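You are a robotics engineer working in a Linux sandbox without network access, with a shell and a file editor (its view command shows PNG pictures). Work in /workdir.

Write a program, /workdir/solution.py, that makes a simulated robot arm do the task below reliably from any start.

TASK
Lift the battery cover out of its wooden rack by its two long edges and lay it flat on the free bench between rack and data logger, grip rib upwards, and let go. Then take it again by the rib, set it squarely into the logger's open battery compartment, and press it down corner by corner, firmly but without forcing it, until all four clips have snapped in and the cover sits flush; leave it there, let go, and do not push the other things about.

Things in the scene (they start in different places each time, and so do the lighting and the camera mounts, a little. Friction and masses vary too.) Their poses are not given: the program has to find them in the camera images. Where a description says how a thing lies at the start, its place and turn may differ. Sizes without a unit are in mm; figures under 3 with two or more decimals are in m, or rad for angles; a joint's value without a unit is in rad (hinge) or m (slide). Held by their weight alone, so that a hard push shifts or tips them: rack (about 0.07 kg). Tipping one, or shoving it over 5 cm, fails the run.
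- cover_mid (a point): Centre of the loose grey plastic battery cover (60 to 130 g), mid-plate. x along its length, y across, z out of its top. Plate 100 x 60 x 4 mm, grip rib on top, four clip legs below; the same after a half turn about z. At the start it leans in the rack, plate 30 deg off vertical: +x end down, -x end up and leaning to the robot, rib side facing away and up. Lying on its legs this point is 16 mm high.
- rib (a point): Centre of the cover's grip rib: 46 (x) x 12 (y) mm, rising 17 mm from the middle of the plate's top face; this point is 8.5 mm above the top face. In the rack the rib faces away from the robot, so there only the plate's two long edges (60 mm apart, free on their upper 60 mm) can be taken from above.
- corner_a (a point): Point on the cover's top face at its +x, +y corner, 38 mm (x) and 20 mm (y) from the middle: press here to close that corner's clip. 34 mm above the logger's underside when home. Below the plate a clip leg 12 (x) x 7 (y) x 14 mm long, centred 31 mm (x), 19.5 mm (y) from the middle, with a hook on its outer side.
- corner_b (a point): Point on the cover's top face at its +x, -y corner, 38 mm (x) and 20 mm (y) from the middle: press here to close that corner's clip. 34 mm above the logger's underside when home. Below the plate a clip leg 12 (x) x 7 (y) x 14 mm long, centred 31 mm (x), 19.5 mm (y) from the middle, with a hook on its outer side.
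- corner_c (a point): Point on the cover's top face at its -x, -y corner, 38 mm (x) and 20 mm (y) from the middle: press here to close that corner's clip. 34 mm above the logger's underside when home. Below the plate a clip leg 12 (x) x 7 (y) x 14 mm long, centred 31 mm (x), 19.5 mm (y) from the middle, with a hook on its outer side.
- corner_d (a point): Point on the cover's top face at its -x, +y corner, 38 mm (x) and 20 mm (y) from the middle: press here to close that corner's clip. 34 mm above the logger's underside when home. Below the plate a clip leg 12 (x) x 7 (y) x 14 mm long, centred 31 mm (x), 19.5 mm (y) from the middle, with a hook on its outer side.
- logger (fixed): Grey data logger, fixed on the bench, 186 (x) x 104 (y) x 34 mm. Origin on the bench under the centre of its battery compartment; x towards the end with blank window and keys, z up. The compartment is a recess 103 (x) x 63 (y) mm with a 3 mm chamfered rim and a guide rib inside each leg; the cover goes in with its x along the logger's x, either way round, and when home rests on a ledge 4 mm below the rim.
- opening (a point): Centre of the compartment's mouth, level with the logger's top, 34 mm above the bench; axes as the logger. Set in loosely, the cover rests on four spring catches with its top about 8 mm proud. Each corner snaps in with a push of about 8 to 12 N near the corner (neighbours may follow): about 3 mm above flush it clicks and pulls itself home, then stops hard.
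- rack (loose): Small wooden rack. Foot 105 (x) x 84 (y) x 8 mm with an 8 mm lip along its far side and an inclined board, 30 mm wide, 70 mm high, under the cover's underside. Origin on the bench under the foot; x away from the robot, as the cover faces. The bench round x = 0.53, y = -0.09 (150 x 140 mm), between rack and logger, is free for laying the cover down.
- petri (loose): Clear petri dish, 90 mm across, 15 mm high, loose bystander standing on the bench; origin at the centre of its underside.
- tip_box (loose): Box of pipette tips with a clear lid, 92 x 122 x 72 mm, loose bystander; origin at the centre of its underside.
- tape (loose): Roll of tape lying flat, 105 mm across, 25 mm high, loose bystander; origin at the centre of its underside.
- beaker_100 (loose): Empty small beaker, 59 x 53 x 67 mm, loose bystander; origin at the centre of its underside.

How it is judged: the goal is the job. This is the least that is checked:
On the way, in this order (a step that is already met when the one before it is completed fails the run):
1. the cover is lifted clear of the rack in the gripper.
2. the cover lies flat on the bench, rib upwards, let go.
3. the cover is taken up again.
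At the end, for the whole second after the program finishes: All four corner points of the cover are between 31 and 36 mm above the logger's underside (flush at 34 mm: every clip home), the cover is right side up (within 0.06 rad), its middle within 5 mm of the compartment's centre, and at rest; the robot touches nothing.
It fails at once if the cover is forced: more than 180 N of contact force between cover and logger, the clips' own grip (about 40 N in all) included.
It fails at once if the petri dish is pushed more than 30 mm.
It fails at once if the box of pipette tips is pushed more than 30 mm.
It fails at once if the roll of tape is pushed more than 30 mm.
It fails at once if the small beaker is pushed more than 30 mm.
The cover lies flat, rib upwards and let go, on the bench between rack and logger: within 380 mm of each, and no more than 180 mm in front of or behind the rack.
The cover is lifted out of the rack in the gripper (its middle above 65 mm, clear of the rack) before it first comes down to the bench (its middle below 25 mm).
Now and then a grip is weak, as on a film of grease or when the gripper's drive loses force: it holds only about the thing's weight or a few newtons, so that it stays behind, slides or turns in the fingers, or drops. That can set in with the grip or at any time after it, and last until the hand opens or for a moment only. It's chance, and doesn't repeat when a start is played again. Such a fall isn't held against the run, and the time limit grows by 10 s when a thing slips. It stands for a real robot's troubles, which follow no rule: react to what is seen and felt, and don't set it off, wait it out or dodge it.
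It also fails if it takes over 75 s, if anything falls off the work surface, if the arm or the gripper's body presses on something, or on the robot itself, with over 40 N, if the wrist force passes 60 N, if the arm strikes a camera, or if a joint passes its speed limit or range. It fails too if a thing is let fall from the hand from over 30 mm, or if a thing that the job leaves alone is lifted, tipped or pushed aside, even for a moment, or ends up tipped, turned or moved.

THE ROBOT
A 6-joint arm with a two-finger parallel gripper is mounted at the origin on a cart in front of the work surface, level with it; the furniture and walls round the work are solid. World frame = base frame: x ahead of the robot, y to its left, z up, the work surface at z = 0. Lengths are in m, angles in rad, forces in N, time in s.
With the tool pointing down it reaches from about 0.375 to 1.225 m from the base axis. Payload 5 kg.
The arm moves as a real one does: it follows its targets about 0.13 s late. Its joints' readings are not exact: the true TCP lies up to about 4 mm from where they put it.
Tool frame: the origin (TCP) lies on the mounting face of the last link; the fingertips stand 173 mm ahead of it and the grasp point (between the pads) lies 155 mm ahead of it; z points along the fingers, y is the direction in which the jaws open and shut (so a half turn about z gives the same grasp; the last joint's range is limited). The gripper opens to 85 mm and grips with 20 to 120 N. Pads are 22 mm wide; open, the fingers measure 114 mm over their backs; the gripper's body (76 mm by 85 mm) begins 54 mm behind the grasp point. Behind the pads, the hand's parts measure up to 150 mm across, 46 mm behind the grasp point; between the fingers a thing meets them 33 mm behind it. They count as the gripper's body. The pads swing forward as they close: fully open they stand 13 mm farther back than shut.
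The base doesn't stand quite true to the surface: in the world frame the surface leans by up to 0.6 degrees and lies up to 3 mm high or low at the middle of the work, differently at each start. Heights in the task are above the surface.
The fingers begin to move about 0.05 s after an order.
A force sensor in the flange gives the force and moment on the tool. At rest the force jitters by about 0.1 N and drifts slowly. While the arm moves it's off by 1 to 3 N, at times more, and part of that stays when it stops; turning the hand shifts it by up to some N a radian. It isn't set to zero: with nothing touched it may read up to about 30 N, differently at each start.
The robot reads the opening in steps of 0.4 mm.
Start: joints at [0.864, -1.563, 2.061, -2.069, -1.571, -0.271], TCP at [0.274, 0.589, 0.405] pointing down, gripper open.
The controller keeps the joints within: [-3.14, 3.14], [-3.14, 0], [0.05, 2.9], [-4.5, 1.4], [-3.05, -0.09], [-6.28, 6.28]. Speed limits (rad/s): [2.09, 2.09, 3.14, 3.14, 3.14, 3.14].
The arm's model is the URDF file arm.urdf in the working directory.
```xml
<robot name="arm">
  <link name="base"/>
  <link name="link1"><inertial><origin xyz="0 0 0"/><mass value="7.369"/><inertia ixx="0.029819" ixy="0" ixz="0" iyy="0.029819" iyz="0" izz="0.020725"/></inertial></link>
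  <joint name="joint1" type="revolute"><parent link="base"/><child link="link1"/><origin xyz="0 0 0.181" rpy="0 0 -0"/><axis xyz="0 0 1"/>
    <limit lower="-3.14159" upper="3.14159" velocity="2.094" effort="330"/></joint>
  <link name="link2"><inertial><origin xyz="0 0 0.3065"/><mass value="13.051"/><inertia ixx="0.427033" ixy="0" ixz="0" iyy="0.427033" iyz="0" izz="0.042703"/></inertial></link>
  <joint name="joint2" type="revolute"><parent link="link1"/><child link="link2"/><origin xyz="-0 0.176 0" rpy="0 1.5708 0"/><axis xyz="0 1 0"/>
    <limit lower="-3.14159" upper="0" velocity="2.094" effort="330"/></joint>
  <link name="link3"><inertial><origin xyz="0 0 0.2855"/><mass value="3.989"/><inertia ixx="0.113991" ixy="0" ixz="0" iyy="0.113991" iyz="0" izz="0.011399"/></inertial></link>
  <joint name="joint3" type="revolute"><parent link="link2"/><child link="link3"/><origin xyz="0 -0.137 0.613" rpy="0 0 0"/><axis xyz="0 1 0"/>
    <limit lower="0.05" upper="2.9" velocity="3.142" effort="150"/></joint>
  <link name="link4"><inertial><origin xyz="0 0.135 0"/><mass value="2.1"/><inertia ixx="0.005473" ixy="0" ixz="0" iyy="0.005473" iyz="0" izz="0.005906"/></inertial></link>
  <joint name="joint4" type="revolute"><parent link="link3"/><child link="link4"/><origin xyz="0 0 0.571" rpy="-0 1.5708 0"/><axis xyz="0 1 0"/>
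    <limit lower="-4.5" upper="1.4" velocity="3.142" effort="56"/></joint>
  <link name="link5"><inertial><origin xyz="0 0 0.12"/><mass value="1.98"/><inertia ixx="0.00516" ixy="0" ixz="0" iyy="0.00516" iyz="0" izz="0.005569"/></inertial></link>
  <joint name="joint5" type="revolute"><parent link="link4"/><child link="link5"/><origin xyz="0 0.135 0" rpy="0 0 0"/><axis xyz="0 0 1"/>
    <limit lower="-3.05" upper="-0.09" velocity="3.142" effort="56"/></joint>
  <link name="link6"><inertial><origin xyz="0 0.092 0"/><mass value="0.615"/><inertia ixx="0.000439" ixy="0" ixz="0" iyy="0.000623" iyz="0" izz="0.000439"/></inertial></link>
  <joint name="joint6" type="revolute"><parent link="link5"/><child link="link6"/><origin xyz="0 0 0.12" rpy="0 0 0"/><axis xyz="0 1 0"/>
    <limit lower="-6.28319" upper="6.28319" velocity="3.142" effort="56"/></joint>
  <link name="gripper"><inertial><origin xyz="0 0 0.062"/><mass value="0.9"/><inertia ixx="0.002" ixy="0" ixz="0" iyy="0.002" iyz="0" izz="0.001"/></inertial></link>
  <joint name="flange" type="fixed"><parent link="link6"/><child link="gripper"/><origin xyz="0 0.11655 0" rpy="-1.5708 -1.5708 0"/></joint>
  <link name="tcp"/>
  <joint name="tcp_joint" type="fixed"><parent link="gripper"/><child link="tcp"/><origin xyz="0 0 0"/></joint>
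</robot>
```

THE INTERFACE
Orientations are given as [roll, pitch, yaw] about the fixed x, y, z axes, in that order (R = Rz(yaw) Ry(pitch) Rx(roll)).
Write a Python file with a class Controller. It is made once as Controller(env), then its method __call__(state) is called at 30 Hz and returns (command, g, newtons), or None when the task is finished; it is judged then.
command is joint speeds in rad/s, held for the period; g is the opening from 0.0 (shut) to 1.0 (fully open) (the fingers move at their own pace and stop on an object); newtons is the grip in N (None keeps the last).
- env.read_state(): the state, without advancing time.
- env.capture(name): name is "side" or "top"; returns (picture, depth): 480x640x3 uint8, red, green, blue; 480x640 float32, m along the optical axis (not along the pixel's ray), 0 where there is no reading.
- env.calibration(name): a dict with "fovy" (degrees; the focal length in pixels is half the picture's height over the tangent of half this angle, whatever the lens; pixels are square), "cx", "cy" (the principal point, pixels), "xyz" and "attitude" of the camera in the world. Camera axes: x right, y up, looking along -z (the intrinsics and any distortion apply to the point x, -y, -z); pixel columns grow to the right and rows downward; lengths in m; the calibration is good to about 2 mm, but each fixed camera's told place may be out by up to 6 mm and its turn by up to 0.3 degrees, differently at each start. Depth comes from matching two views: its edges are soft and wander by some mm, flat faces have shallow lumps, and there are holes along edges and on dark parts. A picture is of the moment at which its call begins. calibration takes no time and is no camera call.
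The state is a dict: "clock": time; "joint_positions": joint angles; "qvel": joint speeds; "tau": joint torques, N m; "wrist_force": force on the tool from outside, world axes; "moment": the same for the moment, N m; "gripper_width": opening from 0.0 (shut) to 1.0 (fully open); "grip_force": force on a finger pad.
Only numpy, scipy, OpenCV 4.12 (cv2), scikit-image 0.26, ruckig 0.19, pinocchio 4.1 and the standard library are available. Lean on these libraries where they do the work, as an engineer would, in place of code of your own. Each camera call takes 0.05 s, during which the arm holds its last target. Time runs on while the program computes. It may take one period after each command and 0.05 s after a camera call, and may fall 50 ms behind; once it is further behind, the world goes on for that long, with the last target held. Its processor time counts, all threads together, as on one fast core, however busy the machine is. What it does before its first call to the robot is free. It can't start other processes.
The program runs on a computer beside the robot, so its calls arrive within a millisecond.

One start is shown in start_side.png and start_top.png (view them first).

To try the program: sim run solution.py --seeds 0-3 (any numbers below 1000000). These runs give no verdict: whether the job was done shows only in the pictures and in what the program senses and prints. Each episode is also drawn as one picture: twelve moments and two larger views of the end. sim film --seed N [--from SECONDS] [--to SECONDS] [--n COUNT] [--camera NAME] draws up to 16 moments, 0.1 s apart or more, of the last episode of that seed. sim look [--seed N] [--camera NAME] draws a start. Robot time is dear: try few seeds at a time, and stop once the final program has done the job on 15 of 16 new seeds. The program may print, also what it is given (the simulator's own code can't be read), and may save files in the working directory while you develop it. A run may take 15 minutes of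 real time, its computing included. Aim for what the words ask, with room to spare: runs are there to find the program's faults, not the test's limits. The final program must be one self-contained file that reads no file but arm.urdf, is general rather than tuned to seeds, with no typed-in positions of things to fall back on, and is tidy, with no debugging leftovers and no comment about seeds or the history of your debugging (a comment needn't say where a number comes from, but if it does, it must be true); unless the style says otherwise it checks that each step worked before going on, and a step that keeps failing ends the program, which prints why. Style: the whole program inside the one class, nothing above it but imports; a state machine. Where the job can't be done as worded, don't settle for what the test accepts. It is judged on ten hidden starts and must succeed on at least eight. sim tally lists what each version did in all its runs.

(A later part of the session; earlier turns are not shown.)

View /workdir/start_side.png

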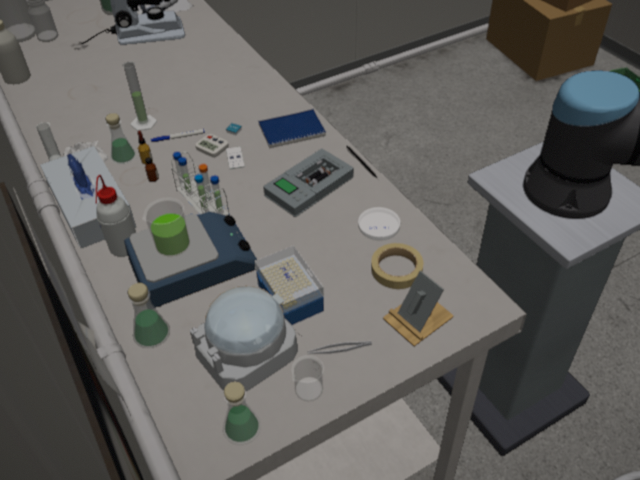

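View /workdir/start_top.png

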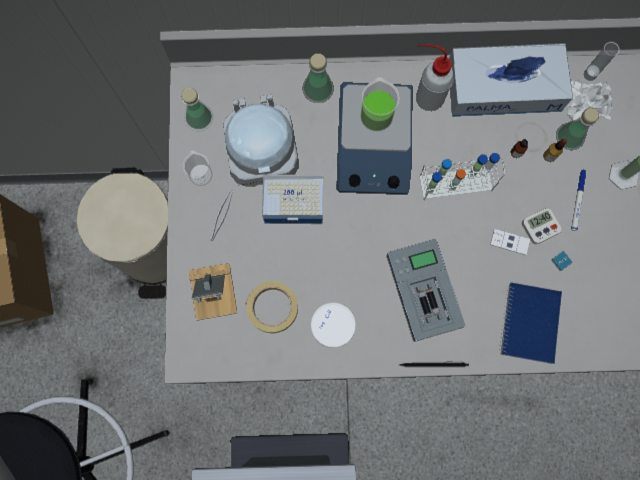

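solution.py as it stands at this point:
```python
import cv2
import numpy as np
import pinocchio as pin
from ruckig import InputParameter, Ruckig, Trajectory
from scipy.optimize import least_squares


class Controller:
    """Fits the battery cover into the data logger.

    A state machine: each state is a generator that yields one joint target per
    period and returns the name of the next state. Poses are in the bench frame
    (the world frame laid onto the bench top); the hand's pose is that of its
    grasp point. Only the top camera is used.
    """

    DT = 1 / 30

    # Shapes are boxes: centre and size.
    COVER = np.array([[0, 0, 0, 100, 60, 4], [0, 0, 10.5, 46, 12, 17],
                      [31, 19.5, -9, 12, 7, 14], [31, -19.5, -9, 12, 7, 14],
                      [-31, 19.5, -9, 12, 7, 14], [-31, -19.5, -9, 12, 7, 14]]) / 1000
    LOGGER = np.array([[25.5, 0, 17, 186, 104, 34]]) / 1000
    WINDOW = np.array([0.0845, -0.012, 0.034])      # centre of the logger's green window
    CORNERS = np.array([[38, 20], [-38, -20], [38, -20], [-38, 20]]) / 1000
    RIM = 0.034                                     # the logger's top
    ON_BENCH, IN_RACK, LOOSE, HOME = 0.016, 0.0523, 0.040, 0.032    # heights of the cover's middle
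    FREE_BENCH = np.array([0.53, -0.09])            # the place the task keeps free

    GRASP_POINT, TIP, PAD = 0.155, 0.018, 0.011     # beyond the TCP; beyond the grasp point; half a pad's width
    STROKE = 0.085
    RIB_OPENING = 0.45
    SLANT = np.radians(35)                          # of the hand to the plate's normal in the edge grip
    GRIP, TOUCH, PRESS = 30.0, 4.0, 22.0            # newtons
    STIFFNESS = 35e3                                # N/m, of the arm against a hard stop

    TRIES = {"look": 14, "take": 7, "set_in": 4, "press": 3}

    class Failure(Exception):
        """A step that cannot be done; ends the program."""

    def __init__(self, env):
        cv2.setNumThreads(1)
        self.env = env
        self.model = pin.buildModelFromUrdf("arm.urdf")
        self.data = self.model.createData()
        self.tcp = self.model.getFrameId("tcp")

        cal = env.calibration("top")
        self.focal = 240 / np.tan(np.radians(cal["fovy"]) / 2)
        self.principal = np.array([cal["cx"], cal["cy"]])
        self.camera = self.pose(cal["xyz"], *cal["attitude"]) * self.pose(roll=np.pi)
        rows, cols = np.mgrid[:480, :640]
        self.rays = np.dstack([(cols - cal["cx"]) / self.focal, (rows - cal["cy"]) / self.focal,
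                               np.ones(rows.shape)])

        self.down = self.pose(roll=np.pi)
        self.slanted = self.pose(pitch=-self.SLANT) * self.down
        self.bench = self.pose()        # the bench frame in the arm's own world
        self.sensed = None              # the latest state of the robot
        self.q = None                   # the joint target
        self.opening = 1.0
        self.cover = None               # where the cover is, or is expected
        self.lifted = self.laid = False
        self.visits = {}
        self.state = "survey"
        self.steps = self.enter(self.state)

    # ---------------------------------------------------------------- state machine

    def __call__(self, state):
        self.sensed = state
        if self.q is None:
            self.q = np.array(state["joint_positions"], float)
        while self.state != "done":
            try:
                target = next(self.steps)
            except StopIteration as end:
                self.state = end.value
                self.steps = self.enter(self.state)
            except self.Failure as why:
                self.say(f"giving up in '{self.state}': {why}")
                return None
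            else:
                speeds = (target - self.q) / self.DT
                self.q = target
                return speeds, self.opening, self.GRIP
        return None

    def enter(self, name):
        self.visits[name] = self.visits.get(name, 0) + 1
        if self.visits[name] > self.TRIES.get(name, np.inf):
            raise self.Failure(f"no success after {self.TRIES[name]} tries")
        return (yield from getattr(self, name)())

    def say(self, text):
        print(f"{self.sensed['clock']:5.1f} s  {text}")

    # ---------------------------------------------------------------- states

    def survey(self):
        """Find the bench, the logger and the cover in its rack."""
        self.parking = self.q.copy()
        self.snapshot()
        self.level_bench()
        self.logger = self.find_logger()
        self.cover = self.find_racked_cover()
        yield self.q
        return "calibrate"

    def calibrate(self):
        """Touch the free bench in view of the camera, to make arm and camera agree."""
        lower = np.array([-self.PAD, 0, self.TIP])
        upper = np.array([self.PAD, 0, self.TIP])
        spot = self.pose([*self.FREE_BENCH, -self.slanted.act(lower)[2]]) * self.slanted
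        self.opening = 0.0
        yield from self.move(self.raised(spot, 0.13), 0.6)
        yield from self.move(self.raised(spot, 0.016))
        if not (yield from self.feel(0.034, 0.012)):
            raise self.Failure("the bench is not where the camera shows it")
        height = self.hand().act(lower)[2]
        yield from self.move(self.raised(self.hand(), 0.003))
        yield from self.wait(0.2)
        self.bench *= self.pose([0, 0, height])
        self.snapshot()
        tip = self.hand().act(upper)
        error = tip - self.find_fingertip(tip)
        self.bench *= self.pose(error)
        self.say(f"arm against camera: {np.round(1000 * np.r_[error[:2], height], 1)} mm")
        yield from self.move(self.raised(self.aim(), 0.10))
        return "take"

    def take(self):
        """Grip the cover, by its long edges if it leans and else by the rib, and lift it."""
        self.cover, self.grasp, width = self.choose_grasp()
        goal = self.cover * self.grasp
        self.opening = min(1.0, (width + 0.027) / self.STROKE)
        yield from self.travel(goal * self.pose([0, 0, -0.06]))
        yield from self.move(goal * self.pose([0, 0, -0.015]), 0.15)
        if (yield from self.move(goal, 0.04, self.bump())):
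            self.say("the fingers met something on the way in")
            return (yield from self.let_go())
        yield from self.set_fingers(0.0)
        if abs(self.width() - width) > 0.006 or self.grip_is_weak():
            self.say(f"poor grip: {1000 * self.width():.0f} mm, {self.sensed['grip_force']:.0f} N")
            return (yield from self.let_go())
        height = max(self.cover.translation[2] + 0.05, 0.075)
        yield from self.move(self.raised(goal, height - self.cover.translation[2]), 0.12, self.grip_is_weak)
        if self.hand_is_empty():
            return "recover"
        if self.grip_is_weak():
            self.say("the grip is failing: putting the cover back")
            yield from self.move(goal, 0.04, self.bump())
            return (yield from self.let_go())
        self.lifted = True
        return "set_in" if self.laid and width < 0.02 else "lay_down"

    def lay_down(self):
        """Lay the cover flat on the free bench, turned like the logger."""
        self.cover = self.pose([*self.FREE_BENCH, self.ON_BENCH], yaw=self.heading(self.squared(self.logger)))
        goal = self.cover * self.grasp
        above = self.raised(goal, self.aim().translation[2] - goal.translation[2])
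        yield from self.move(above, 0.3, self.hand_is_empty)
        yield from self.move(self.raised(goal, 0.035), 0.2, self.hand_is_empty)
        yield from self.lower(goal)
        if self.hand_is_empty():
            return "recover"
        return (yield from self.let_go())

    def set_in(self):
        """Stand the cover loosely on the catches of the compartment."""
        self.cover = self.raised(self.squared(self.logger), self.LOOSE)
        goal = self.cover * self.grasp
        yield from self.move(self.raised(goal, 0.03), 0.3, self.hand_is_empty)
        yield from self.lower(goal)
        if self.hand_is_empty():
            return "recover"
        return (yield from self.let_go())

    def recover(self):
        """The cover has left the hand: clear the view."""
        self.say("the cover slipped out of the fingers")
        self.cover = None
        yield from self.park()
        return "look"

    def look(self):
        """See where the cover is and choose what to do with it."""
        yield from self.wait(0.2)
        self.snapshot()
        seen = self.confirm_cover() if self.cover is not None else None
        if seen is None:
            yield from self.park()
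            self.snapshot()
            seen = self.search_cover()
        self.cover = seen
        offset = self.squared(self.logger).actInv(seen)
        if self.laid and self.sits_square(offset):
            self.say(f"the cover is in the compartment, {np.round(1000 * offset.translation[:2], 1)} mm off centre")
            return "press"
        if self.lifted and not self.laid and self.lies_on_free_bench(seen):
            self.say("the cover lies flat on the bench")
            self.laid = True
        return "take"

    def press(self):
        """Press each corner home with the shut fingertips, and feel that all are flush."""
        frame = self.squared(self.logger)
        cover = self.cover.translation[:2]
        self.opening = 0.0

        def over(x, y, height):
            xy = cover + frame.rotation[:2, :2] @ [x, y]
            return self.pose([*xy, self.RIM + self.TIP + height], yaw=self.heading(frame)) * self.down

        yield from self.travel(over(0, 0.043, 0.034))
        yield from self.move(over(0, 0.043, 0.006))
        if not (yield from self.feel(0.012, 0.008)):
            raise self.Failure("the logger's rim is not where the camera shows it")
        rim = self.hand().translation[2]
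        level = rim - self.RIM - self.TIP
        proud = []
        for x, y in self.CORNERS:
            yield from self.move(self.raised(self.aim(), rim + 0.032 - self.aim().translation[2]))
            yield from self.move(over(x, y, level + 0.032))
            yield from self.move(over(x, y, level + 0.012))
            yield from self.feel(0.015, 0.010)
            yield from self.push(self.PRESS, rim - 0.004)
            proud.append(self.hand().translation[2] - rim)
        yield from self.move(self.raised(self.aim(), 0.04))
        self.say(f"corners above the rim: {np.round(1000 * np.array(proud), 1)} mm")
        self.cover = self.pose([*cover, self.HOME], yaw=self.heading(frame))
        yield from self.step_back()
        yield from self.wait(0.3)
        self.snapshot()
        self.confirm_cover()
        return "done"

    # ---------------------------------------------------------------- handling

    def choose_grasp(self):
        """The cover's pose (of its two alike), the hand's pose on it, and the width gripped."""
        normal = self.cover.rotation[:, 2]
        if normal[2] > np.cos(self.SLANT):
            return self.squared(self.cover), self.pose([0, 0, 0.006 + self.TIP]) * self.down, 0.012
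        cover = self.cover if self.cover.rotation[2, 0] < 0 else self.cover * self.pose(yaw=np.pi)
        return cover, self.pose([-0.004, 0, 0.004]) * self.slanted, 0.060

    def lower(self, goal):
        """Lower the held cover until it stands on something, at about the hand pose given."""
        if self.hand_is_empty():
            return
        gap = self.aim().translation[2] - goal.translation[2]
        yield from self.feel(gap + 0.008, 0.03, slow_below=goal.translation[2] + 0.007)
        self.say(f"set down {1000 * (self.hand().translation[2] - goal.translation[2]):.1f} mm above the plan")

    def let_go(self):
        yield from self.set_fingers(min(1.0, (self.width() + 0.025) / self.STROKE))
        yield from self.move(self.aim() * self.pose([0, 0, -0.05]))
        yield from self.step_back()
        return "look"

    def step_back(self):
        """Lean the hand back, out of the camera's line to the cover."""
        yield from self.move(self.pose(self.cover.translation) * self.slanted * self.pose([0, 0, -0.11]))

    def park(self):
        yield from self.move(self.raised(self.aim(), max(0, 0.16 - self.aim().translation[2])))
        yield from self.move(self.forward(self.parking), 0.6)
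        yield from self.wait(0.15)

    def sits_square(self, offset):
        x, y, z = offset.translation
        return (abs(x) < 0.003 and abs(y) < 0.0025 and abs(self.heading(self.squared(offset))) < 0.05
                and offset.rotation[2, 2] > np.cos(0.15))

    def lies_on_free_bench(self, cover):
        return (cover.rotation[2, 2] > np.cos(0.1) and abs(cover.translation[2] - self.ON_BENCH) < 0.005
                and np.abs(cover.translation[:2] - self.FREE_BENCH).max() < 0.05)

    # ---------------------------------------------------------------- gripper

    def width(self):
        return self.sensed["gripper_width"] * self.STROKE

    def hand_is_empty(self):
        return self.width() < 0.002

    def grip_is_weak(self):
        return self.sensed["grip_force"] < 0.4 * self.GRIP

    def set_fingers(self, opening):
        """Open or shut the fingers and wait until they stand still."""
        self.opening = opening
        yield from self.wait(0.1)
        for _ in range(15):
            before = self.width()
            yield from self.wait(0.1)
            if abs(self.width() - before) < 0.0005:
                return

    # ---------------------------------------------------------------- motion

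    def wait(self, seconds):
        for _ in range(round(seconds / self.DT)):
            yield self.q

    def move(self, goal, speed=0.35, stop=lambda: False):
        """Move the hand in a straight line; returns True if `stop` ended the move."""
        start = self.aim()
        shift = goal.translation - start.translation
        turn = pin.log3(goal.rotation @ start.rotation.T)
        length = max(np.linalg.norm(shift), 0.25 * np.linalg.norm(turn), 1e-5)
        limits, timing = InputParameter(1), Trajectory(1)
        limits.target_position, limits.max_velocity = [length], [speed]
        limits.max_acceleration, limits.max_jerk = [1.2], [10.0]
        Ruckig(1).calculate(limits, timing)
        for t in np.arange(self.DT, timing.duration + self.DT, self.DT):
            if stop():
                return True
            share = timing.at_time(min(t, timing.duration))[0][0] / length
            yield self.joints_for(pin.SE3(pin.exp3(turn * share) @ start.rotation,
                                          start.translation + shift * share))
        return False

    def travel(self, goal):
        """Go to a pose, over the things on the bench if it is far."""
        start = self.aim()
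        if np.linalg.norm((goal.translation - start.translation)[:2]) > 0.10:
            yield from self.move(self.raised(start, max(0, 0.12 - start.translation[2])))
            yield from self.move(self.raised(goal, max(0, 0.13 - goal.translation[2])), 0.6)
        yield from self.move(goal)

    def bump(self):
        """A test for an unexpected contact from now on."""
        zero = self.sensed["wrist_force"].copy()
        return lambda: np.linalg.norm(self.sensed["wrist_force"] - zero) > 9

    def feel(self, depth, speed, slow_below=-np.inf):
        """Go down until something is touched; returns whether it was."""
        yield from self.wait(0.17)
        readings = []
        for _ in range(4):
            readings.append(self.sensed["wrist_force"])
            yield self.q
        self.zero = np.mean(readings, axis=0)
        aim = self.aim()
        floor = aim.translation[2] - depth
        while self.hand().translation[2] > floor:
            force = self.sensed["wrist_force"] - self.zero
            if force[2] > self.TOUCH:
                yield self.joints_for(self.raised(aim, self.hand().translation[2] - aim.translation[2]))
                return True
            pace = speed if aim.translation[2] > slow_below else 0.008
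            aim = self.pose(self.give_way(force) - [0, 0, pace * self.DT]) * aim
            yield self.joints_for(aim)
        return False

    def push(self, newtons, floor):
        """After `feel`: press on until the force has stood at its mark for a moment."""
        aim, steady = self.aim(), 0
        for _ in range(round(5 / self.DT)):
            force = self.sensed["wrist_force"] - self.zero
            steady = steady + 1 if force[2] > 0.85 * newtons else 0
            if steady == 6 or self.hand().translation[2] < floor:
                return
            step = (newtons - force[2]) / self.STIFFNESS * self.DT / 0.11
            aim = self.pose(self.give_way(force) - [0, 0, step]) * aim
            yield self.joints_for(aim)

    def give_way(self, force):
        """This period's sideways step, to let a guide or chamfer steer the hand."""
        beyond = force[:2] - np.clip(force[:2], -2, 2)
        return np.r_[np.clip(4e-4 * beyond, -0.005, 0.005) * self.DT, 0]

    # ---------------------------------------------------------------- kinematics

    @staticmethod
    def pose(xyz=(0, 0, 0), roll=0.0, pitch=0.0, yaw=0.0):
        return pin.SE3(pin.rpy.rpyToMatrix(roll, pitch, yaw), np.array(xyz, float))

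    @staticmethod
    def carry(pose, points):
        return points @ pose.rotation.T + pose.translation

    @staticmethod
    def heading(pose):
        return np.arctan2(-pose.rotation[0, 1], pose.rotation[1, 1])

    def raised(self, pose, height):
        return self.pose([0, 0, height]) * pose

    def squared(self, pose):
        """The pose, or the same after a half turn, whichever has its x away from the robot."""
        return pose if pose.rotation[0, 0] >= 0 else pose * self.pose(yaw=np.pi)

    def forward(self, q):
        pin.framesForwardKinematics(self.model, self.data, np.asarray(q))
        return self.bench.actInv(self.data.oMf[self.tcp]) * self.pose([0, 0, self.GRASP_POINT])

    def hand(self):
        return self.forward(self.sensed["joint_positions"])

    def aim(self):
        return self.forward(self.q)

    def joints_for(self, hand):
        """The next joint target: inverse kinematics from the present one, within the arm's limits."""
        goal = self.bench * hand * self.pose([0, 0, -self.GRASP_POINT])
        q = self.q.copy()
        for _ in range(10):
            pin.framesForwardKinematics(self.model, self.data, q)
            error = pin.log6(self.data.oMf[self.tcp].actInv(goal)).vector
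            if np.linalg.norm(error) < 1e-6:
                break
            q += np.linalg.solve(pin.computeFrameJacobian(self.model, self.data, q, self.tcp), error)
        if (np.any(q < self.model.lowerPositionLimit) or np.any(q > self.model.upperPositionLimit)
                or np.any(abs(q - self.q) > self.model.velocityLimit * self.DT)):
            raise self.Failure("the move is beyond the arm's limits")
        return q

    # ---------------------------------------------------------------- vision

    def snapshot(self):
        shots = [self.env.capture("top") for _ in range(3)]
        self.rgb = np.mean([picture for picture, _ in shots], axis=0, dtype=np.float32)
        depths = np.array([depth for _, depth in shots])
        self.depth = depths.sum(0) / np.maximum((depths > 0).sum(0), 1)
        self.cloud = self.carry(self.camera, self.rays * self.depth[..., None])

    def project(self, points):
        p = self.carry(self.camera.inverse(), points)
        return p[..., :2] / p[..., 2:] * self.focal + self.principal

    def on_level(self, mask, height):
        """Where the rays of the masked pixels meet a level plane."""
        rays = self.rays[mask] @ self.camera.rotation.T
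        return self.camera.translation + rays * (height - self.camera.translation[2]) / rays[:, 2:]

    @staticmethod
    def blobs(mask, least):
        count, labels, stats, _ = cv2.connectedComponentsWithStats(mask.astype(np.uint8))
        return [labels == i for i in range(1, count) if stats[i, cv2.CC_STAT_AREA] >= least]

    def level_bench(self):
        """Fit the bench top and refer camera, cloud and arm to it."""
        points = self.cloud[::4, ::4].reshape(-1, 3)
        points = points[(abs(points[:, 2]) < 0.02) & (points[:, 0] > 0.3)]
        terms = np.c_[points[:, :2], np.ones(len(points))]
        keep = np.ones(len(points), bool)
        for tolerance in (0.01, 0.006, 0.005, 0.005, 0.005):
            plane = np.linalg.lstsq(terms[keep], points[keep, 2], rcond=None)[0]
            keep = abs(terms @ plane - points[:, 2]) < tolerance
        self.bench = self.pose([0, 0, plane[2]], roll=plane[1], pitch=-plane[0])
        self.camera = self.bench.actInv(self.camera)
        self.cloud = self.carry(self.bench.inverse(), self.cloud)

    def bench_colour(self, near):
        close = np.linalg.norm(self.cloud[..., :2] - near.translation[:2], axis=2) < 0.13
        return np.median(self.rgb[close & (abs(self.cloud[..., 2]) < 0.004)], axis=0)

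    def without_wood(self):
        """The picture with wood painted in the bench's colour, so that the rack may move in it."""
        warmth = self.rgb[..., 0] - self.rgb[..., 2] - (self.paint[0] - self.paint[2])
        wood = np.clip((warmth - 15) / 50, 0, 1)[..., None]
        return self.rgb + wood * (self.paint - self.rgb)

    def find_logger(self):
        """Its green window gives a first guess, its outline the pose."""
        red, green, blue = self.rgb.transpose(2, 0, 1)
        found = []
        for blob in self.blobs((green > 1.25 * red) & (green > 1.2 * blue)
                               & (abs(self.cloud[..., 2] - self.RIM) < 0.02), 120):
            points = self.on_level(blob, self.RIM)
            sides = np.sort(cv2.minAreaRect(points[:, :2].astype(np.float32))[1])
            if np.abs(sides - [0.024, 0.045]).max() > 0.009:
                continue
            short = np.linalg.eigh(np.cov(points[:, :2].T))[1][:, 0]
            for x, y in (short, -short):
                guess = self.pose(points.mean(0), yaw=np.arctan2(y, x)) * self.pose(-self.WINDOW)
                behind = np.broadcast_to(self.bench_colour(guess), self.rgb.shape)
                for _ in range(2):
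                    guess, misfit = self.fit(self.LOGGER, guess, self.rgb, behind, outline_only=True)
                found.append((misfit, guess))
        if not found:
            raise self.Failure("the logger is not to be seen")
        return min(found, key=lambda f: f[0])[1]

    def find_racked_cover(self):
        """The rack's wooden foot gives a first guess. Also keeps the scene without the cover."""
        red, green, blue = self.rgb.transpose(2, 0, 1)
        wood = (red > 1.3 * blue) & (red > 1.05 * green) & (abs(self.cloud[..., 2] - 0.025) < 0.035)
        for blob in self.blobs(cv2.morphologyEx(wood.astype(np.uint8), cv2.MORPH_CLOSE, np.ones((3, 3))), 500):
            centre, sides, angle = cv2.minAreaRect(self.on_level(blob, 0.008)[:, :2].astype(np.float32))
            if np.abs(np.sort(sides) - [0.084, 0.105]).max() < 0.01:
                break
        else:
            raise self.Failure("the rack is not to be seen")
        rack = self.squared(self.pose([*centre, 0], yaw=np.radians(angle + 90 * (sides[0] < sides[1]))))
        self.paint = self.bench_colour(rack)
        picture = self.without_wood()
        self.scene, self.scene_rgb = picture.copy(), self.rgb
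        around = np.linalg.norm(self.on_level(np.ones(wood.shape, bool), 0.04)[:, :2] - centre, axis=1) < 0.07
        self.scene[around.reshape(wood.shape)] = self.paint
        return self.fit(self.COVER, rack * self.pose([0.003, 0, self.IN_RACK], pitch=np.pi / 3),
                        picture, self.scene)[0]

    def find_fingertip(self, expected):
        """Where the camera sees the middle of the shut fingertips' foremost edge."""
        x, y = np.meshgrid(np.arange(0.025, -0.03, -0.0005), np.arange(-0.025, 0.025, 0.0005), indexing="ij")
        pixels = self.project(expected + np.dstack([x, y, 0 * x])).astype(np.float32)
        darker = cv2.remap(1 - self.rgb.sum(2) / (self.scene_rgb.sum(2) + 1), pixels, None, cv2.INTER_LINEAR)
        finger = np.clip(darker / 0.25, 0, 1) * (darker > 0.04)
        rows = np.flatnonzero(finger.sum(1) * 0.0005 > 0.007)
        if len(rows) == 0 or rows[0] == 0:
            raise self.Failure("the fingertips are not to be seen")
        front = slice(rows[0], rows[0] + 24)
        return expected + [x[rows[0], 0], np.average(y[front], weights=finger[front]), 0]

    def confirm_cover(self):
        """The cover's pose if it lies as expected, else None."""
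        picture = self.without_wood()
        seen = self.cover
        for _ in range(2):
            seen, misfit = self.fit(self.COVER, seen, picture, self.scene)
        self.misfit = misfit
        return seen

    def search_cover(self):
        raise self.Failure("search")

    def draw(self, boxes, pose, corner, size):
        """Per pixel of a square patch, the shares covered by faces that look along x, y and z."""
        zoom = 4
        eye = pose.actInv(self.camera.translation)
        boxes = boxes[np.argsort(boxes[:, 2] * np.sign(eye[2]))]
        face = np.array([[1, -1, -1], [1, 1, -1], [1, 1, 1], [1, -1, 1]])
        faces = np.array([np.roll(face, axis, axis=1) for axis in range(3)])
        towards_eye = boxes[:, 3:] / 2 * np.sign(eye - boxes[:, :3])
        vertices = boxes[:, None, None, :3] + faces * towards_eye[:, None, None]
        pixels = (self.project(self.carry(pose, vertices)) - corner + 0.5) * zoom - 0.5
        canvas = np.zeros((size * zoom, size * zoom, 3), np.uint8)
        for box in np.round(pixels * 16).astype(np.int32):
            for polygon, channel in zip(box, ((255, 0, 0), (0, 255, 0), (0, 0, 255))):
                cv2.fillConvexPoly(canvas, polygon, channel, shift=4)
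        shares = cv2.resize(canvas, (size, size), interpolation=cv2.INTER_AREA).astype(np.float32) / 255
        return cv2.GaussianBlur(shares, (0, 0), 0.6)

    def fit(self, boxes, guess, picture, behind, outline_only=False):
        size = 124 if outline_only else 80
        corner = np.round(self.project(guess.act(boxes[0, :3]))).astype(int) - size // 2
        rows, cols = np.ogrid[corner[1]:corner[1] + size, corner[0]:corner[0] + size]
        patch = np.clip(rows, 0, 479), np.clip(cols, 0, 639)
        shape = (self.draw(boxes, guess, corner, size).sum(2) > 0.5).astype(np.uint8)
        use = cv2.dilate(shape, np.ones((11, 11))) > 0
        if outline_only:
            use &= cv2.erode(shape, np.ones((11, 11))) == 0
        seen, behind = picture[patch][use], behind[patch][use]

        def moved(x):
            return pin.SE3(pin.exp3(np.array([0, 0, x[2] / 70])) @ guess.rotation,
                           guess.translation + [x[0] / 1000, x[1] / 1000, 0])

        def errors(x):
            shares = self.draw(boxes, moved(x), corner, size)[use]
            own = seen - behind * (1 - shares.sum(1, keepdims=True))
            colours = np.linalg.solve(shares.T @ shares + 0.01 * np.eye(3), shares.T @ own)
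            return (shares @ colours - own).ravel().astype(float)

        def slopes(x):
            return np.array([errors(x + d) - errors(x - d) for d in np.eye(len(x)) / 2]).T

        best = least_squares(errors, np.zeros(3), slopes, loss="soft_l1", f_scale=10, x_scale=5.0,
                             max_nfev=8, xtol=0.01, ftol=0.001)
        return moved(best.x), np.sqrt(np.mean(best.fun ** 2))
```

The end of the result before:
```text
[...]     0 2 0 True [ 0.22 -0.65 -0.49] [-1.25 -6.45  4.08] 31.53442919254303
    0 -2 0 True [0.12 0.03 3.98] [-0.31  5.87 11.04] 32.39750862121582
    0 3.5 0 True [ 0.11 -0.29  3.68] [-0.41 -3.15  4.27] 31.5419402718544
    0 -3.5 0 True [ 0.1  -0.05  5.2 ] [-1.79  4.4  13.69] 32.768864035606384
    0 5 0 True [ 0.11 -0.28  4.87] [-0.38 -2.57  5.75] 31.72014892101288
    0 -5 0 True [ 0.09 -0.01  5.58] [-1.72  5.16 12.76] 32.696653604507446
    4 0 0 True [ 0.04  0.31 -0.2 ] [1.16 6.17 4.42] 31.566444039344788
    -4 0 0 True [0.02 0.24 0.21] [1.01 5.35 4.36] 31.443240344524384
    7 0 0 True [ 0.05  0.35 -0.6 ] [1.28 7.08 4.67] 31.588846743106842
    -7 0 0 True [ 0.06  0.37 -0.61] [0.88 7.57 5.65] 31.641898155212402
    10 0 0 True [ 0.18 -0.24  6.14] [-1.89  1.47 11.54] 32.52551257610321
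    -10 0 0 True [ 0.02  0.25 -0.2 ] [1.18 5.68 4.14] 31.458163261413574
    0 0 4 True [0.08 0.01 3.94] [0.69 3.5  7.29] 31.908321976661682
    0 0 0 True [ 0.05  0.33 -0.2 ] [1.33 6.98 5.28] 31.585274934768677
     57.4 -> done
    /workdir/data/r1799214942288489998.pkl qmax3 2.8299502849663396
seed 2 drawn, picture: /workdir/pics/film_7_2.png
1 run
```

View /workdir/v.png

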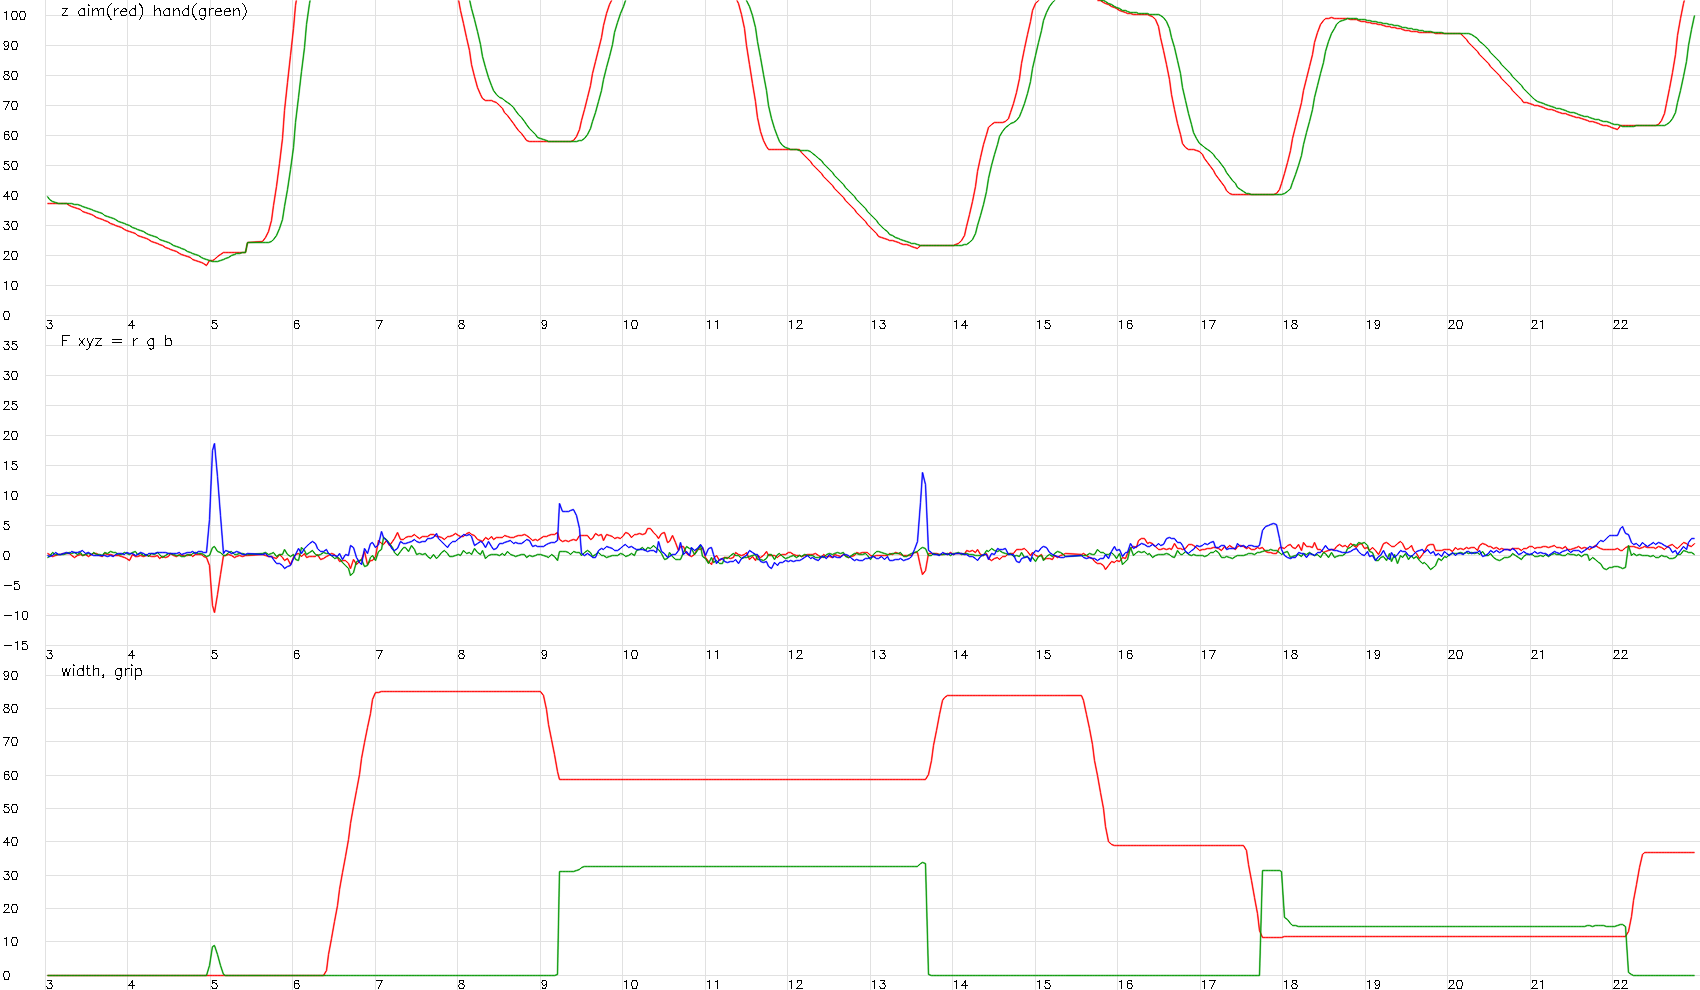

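```bash
cd /workdir; cat > edit1.py <<'E'
import re
s=open('solution.py').read()
def between(a,b,new):
    global s
    i=s.index(a); j=s.index(b,i) if b else len(s)
    s=s[:i]+new+s[j:]
def rep(a,b):
    global s
    assert s.count(a)==1,a
    s=s.replace(a,b)
rep('''    GRIP, TOUCH, PRESS = 30.0, 4.0, 22.0            # newtons
    STIFFNESS = 35e3                                # N/m, of the arm against a hard stop
''','''    GRIP, TOUCH, SEAT, PRESS = 30.0, 4.0, 8.0, 22.0     # newtons
    YIELD = 2.2e-4                                  # m/s of advance per newton still wanting
    FLUSH = 0.001                                   # how far a corner may stand above the rim
''')
rep('''    RIB_OPENING = 0.45
''','')
rep('''    class Failure''','''    # Roll and pitch in which a fallen cover may come to rest: flat, leaning, on its side, on its back.
    RESTS = np.radians([[0, 0], [0, 30], [0, 60], [30, 0], [70, 0], [145, 0], [0, 148], [180, 0]])

    class Failure''')
between('    def calibrate(self):','    def recover(self):','''    def calibrate(self):
        """Show the fingertips to the camera and touch the bench, to make arm and camera agree."""
        spot = self.pose([*self.FREE_BENCH, self.TIP + 0.017])
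        self.opening = 0.0
        yield from self.move(self.raised(spot, 0.12) * self.slanted, 0.6)
        yield from self.move(spot * self.slanted)
        yield from self.wait(0.3)
        self.snapshot()
        tip = self.hand().act(np.array([self.PAD, 0, self.TIP]))
        yield from self.move(spot * self.down)
        if not (yield from self.feel(0.034, 0.012)):
            raise self.Failure("the bench is not where the camera shows it")
        height = self.hand().translation[2] - self.TIP
        error = tip - self.find_fingertip(tip - [0, 0, height])
        self.bench = self.bench * self.pose(error)
        self.say(f"arm against camera: {np.round(1000 * error, 1)} mm")
        return "take"

    def take(self):
        """Grip the cover, by its long edges if it leans and else by the rib, and lift it."""
        self.cover, self.grasp, width = self.choose_grasp()
        self.to_logger = self.laid and width < 0.02
        goal = self.cover * self.grasp
        lift = self.lift_needed(width)
        yield from self.travel(goal * self.pose([0, 0, -0.06]), (width + 0.027) / self.STROKE)
        yield from self.move(goal * self.pose([0, 0, -0.02]), 0.15)
        yield from self.wait(0.1)
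        if (yield from self.move(goal, 0.04, self.bump(9))):
            self.say("the fingers met something on the way in")
            return "let_go"
        yield from self.set_fingers(0.0)
        if abs(self.width() - width) > 0.006 or self.grip_is_weak():
            self.say(f"poor grip: {1000 * self.width():.0f} mm, {self.sensed['grip_force']:.0f} N")
            return "let_go"
        caught = self.bump(25)
        if (yield from self.move(self.raised(goal, lift), 0.12, lambda: self.grip_is_weak() or caught())):
            if self.hand_is_empty():
                return "recover"
            self.say("the cover is not coming up properly: putting it back")
            yield from self.move(goal, 0.04, self.bump(9))
            return "recover" if self.hand_is_empty() else "let_go"
        self.lifted = True
        return "set_in" if self.to_logger else "lay_down"

    def lay_down(self):
        """Lay the cover flat on the free bench, the hand turned like the logger."""
        yaw = self.heading(self.squared(self.logger)) - self.heading(self.grasp)
        self.cover = self.pose([*self.FREE_BENCH, self.ON_BENCH], yaw=yaw)
        yield from self.set_down(0.04)
        return "recover" if self.hand_is_empty() else "let_go"

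    def set_in(self):
        """Stand the cover loosely on the catches, letting the guide ribs steer it."""
        self.cover = self.raised(self.squared(self.logger), self.LOOSE)
        yield from self.set_down(0.022)
        if self.hand_is_empty():
            return "recover"
        yield from self.push(self.SEAT, (self.cover * self.grasp).translation[2] - 0.003)
        return "let_go"

    def let_go(self):
        """Open the fingers and draw them off the cover."""
        yield from self.set_fingers(min(1.0, (self.width() + 0.025) / self.STROKE))
        yield from self.move(self.aim() * self.pose([0, 0, -0.06]))
        return "look"

''')
between('    def recover(self):','    def sits_square','''    def recover(self):
        """The cover has left the hand, so its place is unknown."""
        self.say("the cover slipped out of the fingers")
        self.cover = None
        yield self.q
        return "look"

    def look(self):
        """See where the cover is and choose what to do with it."""
        seen = None
        if self.cover is not None:
            yield from self.clear_view(self.pose([*(self.cover.translation[:2] + [-0.03, 0.19]), 0.14]) * self.down)
            seen = self.confirm_cover()
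        if seen is None:
            yield from self.clear_view(self.forward(self.parking))
            seen = self.search_cover()
            tilt = np.degrees(np.arccos(seen.rotation[2, 2].clip(-1, 1)))
            self.say(f"found the cover at {np.round(1000 * seen.translation)} mm, tilted {tilt:.0f} deg")
        self.cover = seen
        offset = self.squared(self.squared(self.logger).actInv(seen))
        if self.laid and self.sits_square(offset):
            self.say(f"the cover is in the compartment, {np.round(1000 * offset.translation[:2], 1)} mm off centre")
            return "press"
        if self.lifted and not self.laid and self.lies_on_free_bench(seen):
            self.say("the cover lies flat on the bench")
            self.laid = True
        return "take"

    def press(self):
        """Press the corners home with the shut fingertips, and feel that they stay flush."""
        frame = self.pose([*self.cover.translation[:2], self.TIP], yaw=self.heading(self.squared(self.logger)))
        yield from self.travel(frame * self.pose([0, 0.045, self.RIM + 0.035]) * self.down, 0.0)
        yield from self.move(self.raised(self.aim(), -0.030))
        if not (yield from self.feel(0.010, 0.006)):
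            raise self.Failure("the logger's rim is not where the camera shows it")
        rim = self.hand().translation[2]
        frame.translation[2] = rim
        found = []
        for x, y in np.tile(self.CORNERS, (2, 1)):
            corner = frame * self.pose([x, y, 0]) * self.down
            yield from self.rise_to(rim + 0.032)
            yield from self.move(self.raised(corner, 0.032))
            yield from self.move(self.raised(corner, 0.014))
            yield from self.feel(0.018, 0.015, slow_below=rim + 0.002)
            found.append(self.hand().translation[2] - rim)
            yield from self.push(self.PRESS, rim - 0.004)
            # The plate is rigid: if two opposite corners were flush before being pushed, all four are.
            flush = len(found) >= 4 and len(found) % 2 == 0 and np.abs(found[-2:]).max() < self.FLUSH
            if flush:
                break
        self.say(f"corners as found, above the rim: {np.round(1000 * np.array(found), 1)} mm")
        yield from self.rise_to(rim + 0.07)
        yield from self.wait(0.2)
        if not flush:
            return "look"
        self.say("the cover sits flush")
        return "done"

    # ---------------------------------------------------------------- handling

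    def choose_grasp(self):
        """The cover's pose (of its two alike), the hand's pose on it, and the width gripped."""
        along, across, up = self.cover.rotation[2]
        half_turned = self.cover * self.pose(yaw=np.pi)
        if up > np.cos(np.radians(40)):
            return self.squared(self.cover), self.pose([0, 0, 0.006 + self.TIP]) * self.down, 0.012
        if up < -0.1:
            raise self.Failure("the cover has fallen on its back, and this program cannot turn it over")
        if abs(along) > abs(across):
            return self.cover if along < 0 else half_turned, self.pose([-0.003, 0, 0.003]) * self.slanted, 0.060
        by_rib_ends = self.pose([0, -0.006, 0.022], yaw=np.pi / 2) * self.slanted
        return self.cover if across < 0 else half_turned, by_rib_ends, 0.046

    def lift_needed(self, width):
        """How far to lift the cover to clear what it rests on and what stands on its way."""
        start, height = self.cover.translation[:2], self.cover.translation[2]
        end = self.logger.translation[:2] if self.to_logger else self.FREE_BENCH
        points = self.cloud[::2, ::2][abs(self.cloud[::2, ::2, 2] - 0.05) < 0.06]
        share = np.clip((points[:, :2] - start) @ (end - start) / (np.sum((end - start) ** 2) + 1e-9), 0, 1)
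        near = np.linalg.norm(points[:, :2] - start - np.outer(share, end - start), axis=1) < 0.065
        over_all = min(np.percentile(points[near, 2], 99.5) + self.ON_BENCH + 0.012, 0.10)
        return max(over_all - height, 0.025 if self.to_logger else 0.055 if width < 0.05 else 0.05)

    def set_down(self, clearance):
        """Carry the cover over its place and lower it until it stands on something."""
        goal = self.cover * self.grasp
        level = goal.translation[2]
        over = self.raised(goal, max(self.aim().translation[2] - level, clearance))
        if (yield from self.move(over, 0.3, self.hand_is_empty)):
            return
        if (yield from self.move(self.raised(goal, clearance), 0.15, self.hand_is_empty)):
            return
        touched = yield from self.feel(clearance + 0.008, 0.03, slow_below=level + 0.006)
        if not touched and not self.hand_is_empty():
            self.say("felt no contact while setting the cover down")

    def clear_view(self, hand):
        """Take the hand out of the way, and take pictures."""
        yield from self.rise_to(0.115)
        yield from self.move(hand, 0.6)
        yield from self.wait(0.15)
        self.snapshot()

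''')
rep('''abs(self.heading(self.squared(offset))) < 0.05
                and offset.rotation[2, 2] > np.cos(0.15))''','''abs(self.heading(offset)) < 0.05
                and offset.rotation[2, 2] > np.cos(0.15))''')
rep("< 0.4 * self.GRIP","< 0.25 * self.GRIP")
between('    def travel(self','    # ---------------------------------------------------------------- kinematics','''    def rise_to(self, height):
        rise = height - self.aim().translation[2]
        if rise > 0.001:
            yield from self.move(self.raised(self.aim(), rise))

    def travel(self, goal, opening):
        """Go to a pose over the things on the bench, setting the fingers on the way."""
        yield from self.rise_to(0.125)
        self.opening = min(1.0, opening)
        yield from self.move(self.raised(goal, max(0, 0.125 - goal.translation[2])), 0.6)
        yield from self.move(goal)

    def bump(self, newtons):
        """A test for a contact of this force from now on."""
        zero = self.sensed["wrist_force"].copy()
        return lambda: np.linalg.norm(self.sensed["wrist_force"] - zero) > newtons

    def feel(self, depth, speed, slow_below=-np.inf):
        """Zero the force sensor and go down until something is touched; returns whether it was."""
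        yield from self.wait(0.17)
        readings = []
        for _ in range(4):
            readings.append(self.sensed["wrist_force"])
            yield self.q
        self.zero = np.mean(readings, axis=0)
        aim = self.aim()
        floor = aim.translation[2] - depth
        while self.hand().translation[2] > floor:
            force = self.sensed["wrist_force"] - self.zero
            if force[2] > self.TOUCH:
                # The arm lags its target: take the target back to where the hand is.
                yield self.joints_for(self.raised(aim, self.hand().translation[2] - aim.translation[2]))
                return True
            pace = speed if aim.translation[2] > slow_below else 0.006
            aim = self.pose(self.give_way(force) - [0, 0, pace * self.DT]) * aim
            yield self.joints_for(aim)
        return False

    def push(self, newtons, floor):
        """After `feel`: press on until the force has stood at its mark for a moment."""
        aim, steady = self.aim(), 0
        for _ in range(round(5 / self.DT)):
            force = self.sensed["wrist_force"] - self.zero
            steady = steady + 1 if force[2] > 0.8 * newtons else 0
            if steady == 7 or self.hand().translation[2] < floor:
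                return
            aim = self.pose(self.give_way(force) - [0, 0, (newtons - force[2]) * self.YIELD * self.DT]) * aim
            yield self.joints_for(aim)

    def give_way(self, force):
        """This period's sideways step, to let a guide or chamfer steer the hand."""
        beyond = force[:2] - np.clip(force[:2], -1, 1)
        return np.r_[np.clip(6e-4 * beyond, -0.005, 0.005) * self.DT, 0]

''')
rep("np.arctan2(-pose.rotation[0, 1], pose.rotation[1, 1])","np.arctan2(pose.rotation[1, 0], pose.rotation[0, 0])")
rep("self.scene[around.reshape(wood.shape)] = self.paint","self.scene[around.reshape(wood.shape) & (self.cloud[..., 2] > -0.02)] = self.paint")
between('    def confirm_cover','    def draw','''    def confirm_cover(self):
        """The cover's pose if it lies much as expected, else None."""
        picture = self.without_wood()
        seen = self.cover
        for _ in range(2):
            seen, misfit = self.fit(self.COVER, seen, picture, self.scene)
        gap, roughness = self.depth_gap(seen)
        self.misfit = misfit, gap, roughness
        near = np.linalg.norm(seen.translation - self.cover.translation) < 0.012
        return seen if near and misfit < 20 and abs(gap) < 0.008 and roughness < 0.006 else None

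    def search_cover(self):
        """Fit the cover, in each way it may rest, to the largest change in the scene."""
        picture = self.without_wood()
        changed = ((np.abs(picture - self.scene).max(2) > 7) & (picture.mean(2) < 0.85 * self.paint.mean())
                   & ((abs(self.cloud[..., 2] - 0.06) < 0.07) | (self.depth == 0)))
        changed = cv2.morphologyEx(changed.astype(np.uint8), cv2.MORPH_OPEN, np.ones((2, 2)))
        blobs = self.blobs(cv2.morphologyEx(changed, cv2.MORPH_CLOSE, np.ones((5, 5))), 250)
        if not blobs:
            raise self.Failure("the cover is not to be seen")
        blob = max(blobs, key=np.sum)
        middle = self.on_level(blob, np.median(self.cloud[blob & (self.depth > 0), 2])).mean(0)
        found = []
        for roll, pitch in self.RESTS:
            guesses = [self.pose(middle, roll, pitch, yaw) for yaw in np.radians(np.arange(0, 360, 20))]
            misfits = np.array([self.fit(self.COVER, g, picture, self.scene, blob, rounds=0)[1] for g in guesses])
            best = np.argmin(misfits)
            for guess in (guesses[best], guesses[best - 9]):
                found.append(self.fit(self.COVER, guess, picture, self.scene, blob, tilt=True, rounds=5))
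        scored = []
        for seen, _ in sorted(found, key=lambda f: f[1])[:5]:
            for _ in range(2):
                sight = seen.translation - self.camera.translation
                seen = self.pose(sight / np.linalg.norm(sight) * self.depth_gap(seen)[0]) * seen
                seen, misfit = self.fit(self.COVER, seen, picture, self.scene, blob, tilt=True)
            scored.append((misfit * np.sqrt(self.depth_gap(seen)[1]), seen, misfit))
        self.scored = sorted(scored, key=lambda f: f[0])
        return self.settled(self.scored[0][1])

    def settled(self, cover):
        """A fitted pose with its height put right if the cover must be resting on the bench."""
        if cover.rotation[2, 2] > np.cos(0.1) and cover.translation[2] < self.ON_BENCH + 0.007:
            cover = self.pose(cover.translation, yaw=self.heading(cover))
        lowest = np.min(self.carry(cover, self.COVER[:, :3])[:, 2] - self.COVER[:, 3:] @ abs(cover.rotation[2]) / 2)
        sight = cover.translation - self.camera.translation
        return self.pose(-sight * lowest / sight[2]) * cover if lowest < 0.005 else cover

    def patch(self, point, size):
        """The top left pixel of the square round a point, and the index of that square."""
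        corner = np.round(self.project(point)).astype(int) - size // 2
        rows, cols = np.ogrid[corner[1]:corner[1] + size, corner[0]:corner[0] + size]
        return corner, (np.clip(rows, 0, 479), np.clip(cols, 0, 639))

    def depth_gap(self, cover):
        """Mean and spread of how much farther the depth picture puts the cover than this pose does."""
        _, patch = self.patch(cover.translation, 72)
        eye = cover.actInv(self.camera.translation)
        rays = self.rays[patch] @ (cover.rotation.T @ self.camera.rotation).T
        model = np.full(rays.shape[:2], np.inf)
        for box in self.COVER:
            a, b = (box[:3] - box[3:] / 2 - eye) / rays, (box[:3] + box[3:] / 2 - eye) / rays
            enters, leaves = np.minimum(a, b).max(2), np.maximum(a, b).min(2)
            model = np.where(enters < leaves, np.minimum(model, enters), model)
        hit, depth = np.isfinite(model), self.depth[patch]
        inner = (cv2.erode(hit.astype(np.uint8), np.ones((5, 5))) > 0) & (depth > 0)
        if inner.sum() < 20:
            return 0.0, 1.0
        soft = cv2.GaussianBlur(np.where(hit, model, np.where(depth > 0, depth, np.median(depth))), (0, 0), 2.5)
        gaps = (depth - soft)[inner]
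        return np.median(gaps), gaps.std()

''')
between('    def fit(self',None,'''    def fit(self, boxes, guess, picture, behind, also=None, outline_only=False, tilt=False, rounds=8):
        """Shift and turn a shape until its drawing over `behind` best matches the picture.

        Compares the pixels on and next to the shape, and those in the mask `also`.
        Returns the pose and the root mean square difference that is left.
        """
        size = 124 if outline_only else 80
        corner, patch = self.patch(guess.act(boxes[0, :3]), size)
        shape = (self.draw(boxes, guess, corner, size).sum(2) > 0.5).astype(np.uint8)
        use = cv2.dilate(shape, np.ones((11, 11))) > 0
        if outline_only:
            use &= cv2.erode(shape, np.ones((11, 11))) == 0
        if also is not None:
            use |= also[patch]
        seen, behind = picture[patch][use], behind[patch][use]

        def moved(x):
            turn = np.r_[x[3:] if tilt else [0, 0], x[2]] / 70
            return pin.SE3(pin.exp3(turn) @ guess.rotation, guess.translation + [x[0] / 1000, x[1] / 1000, 0])

        def errors(x):
            shares = self.draw(boxes, moved(x), corner, size)[use]
            own = seen - behind * (1 - shares.sum(1, keepdims=True))
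            colours = np.linalg.solve(shares.T @ shares + 0.01 * np.eye(3), shares.T @ own)
            return (shares @ colours - own).ravel().astype(float)

        def slopes(x):
            return np.array([errors(x + d) - errors(x - d) for d in np.eye(len(x)) / 2]).T

        x = np.zeros(5 if tilt else 3)
        if rounds:
            x = least_squares(errors, x, slopes, loss="soft_l1", f_scale=10, x_scale=5.0,
                              max_nfev=rounds, xtol=0.01, ftol=0.001).x
        return moved(x), np.sqrt(np.mean(errors(x) ** 2))
''')
open('solution.py','w').write(s)
E
python3 edit1.py
cat >> dev.py <<'E'
    def search_cover(s):
        t=time.process_time(); r=super().search_cover()
        for a,p,m in getattr(s,'scored',[]): print('      cand %.2f %.1f'%(a,m),fmt(p))
        print('   search',fmt(r),time.process_time()-t); return r
E
sim run dev.py --seeds 3-6
```

```text
seed 3: stopped at 6.17 s: the force at the wrist passed 60 N (6.17 s, 0.21 s of it while the program computed)
  peaks (forces smoothed over 0.04 s; joint_speed as a share of its limit): {'wrist_N': 60.6, 'joint_speed': 0.79}
  printed:
      0.4 -> calibrate
      6.1 s  arm against camera: [2.5 5.5 0.9] mm
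      6.1 -> take
seed 4: ran (48.89 s, 0.23 s of it while the program computed)
  peaks (forces smoothed over 0.04 s; joint_speed as a share of its limit): {'wrist_N': 55.59, 'joint_speed': 0.78}
  printed:
      0.4 -> calibrate
      5.5 s  arm against camera: [ 7.  -3.1  8.9] mm
      5.5 -> take
      9.9 -> lay_down
     13.8 -> let_go
     14.8 -> look
       confirm (array([531.4, -90.6,  16. ,   0. ,  -0. ,   6.1]), array([ 1.3, -0.7,  0. ,  0. , -0. ,  0.4])) (np.float64(9.13238169086888), np.float64(0.0029522532313215333), np.float64(0.002522542326159166))
     16.4 s  the cover lies flat on the bench
     16.4 -> take
     20.2 -> set_in
     24.5 -> let_go
     25.5 -> look
       confirm (array([ 429.6, -273.5,   40. ,    0. ,   -0. ,    5.9]), array([-1. ,  0.2,  0. ,  0. , -0. ,  0.1])) (np.float64(6.105515874361566), np.float64(0.0019861495971269516), np.float64(0.00246205930642614))
     26.5 s  the cover is in the compartment, [-1.   0.2] mm off centre
     26.5 -> press
     46.8 s  corners as found, above the rim: [ 3.4  8.5  0.2 -0. ] mm
     47.6 s  the cover sits flush
     47.6 -> done
    /workdir/data/r1799215193979425311.pkl qmax3 2.7715607297939804
seed 5: ran (50.63 s, 0.19 s of it while the program computed)
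  peaks (forces smoothed over 0.04 s; joint_speed as a share of its limit): {'wrist_N': 58.11, 'joint_speed': 0.79}
  printed:
      0.4 -> calibrate
      6.2 s  arm against camera: [3.  1.  0.1] mm
      6.2 -> take
     10.5 -> lay_down
     14.6 -> let_go
     15.6 -> look
       confirm (array([531. , -89.5,  16. ,   0. ,   0. ,  -9.7]), array([ 0.9,  0.7,  0. ,  0. ,  0. , -0.2])) (np.float64(8.966314184494971), np.float64(0.0012723927698748971), np.float64(0.0033896266780711454))
     17.2 s  the cover lies flat on the bench
     17.2 -> take
     21.0 -> set_in
     25.5 -> let_go
     26.5 -> look
       confirm (array([ 455.6, -315.3,   40. ,    0. ,    0. ,   -9.4]), array([-1.2,  0.3,  0. ,  0. , -0. ,  0.1])) (np.float64(8.661148476730352), np.float64(0.0018012383973199375), np.float64(0.003316283511259962))
     27.6 s  the cover is in the compartment, [-1.2  0.3] mm off centre
     27.6 -> press
     48.5 s  corners as found, above the rim: [5.  9.4 0.2 0. ] mm
     49.3 s  the cover sits flush
     49.3 -> done
    /workdir/data/r1799215196682850045.pkl qmax3 2.802745410233045
seed 6: ran (51.61 s, 0.21 s of it while the program computed)
  peaks (forces smoothed over 0.04 s; joint_speed as a share of its limit): {'wrist_N': 43.8, 'joint_speed': 0.78}
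  printed:
      0.4 -> calibrate
      6.3 s  arm against camera: [ 4.5  1.3 -1.7] mm
      6.3 -> take
     10.7 -> lay_down
     14.8 -> let_go
     15.8 -> look
       confirm (array([531.6, -90.7,  16. ,   0. ,  -0. ,  11.6]), array([ 1.4, -1.1,  0. ,  0. ,  0. , -0.6])) (np.float64(8.15165445615142), np.float64(0.0018211482011445401), np.float64(0.003169137097550744))
     17.5 s  the cover lies flat on the bench
     17.5 -> take
     21.3 -> set_in
     26.2 -> let_go
     27.2 -> look
       confirm (array([ 509.7, -361.1,   40. ,    0. ,   -0. ,   12.2]), array([ 0.5,  0.6,  0. ,  0. , -0. ,  0. ])) (np.float64(7.0192622790111), np.float64(0.0009362965397643475), np.float64(0.002108305145259338))
     28.2 s  the cover is in the compartment, [0.5 0.6] mm off centre
     28.2 -> press
     49.5 s  corners as found, above the rim: [ 5.   8.5 -0.1 -0. ] mm
     50.3 s  the cover sits flush
     50.3 -> done
    /workdir/data/r1799215198566132262.pkl qmax3 2.7624952794233177
seed 3 drawn, picture: /workdir/pics/film_11_3.png
seed 4 drawn, picture: /workdir/pics/film_11_4.png
seed 5 drawn, picture: /workdir/pics/film_11_5.png
seed 6 drawn, picture: /workdir/pics/film_11_6.png
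4 run
```

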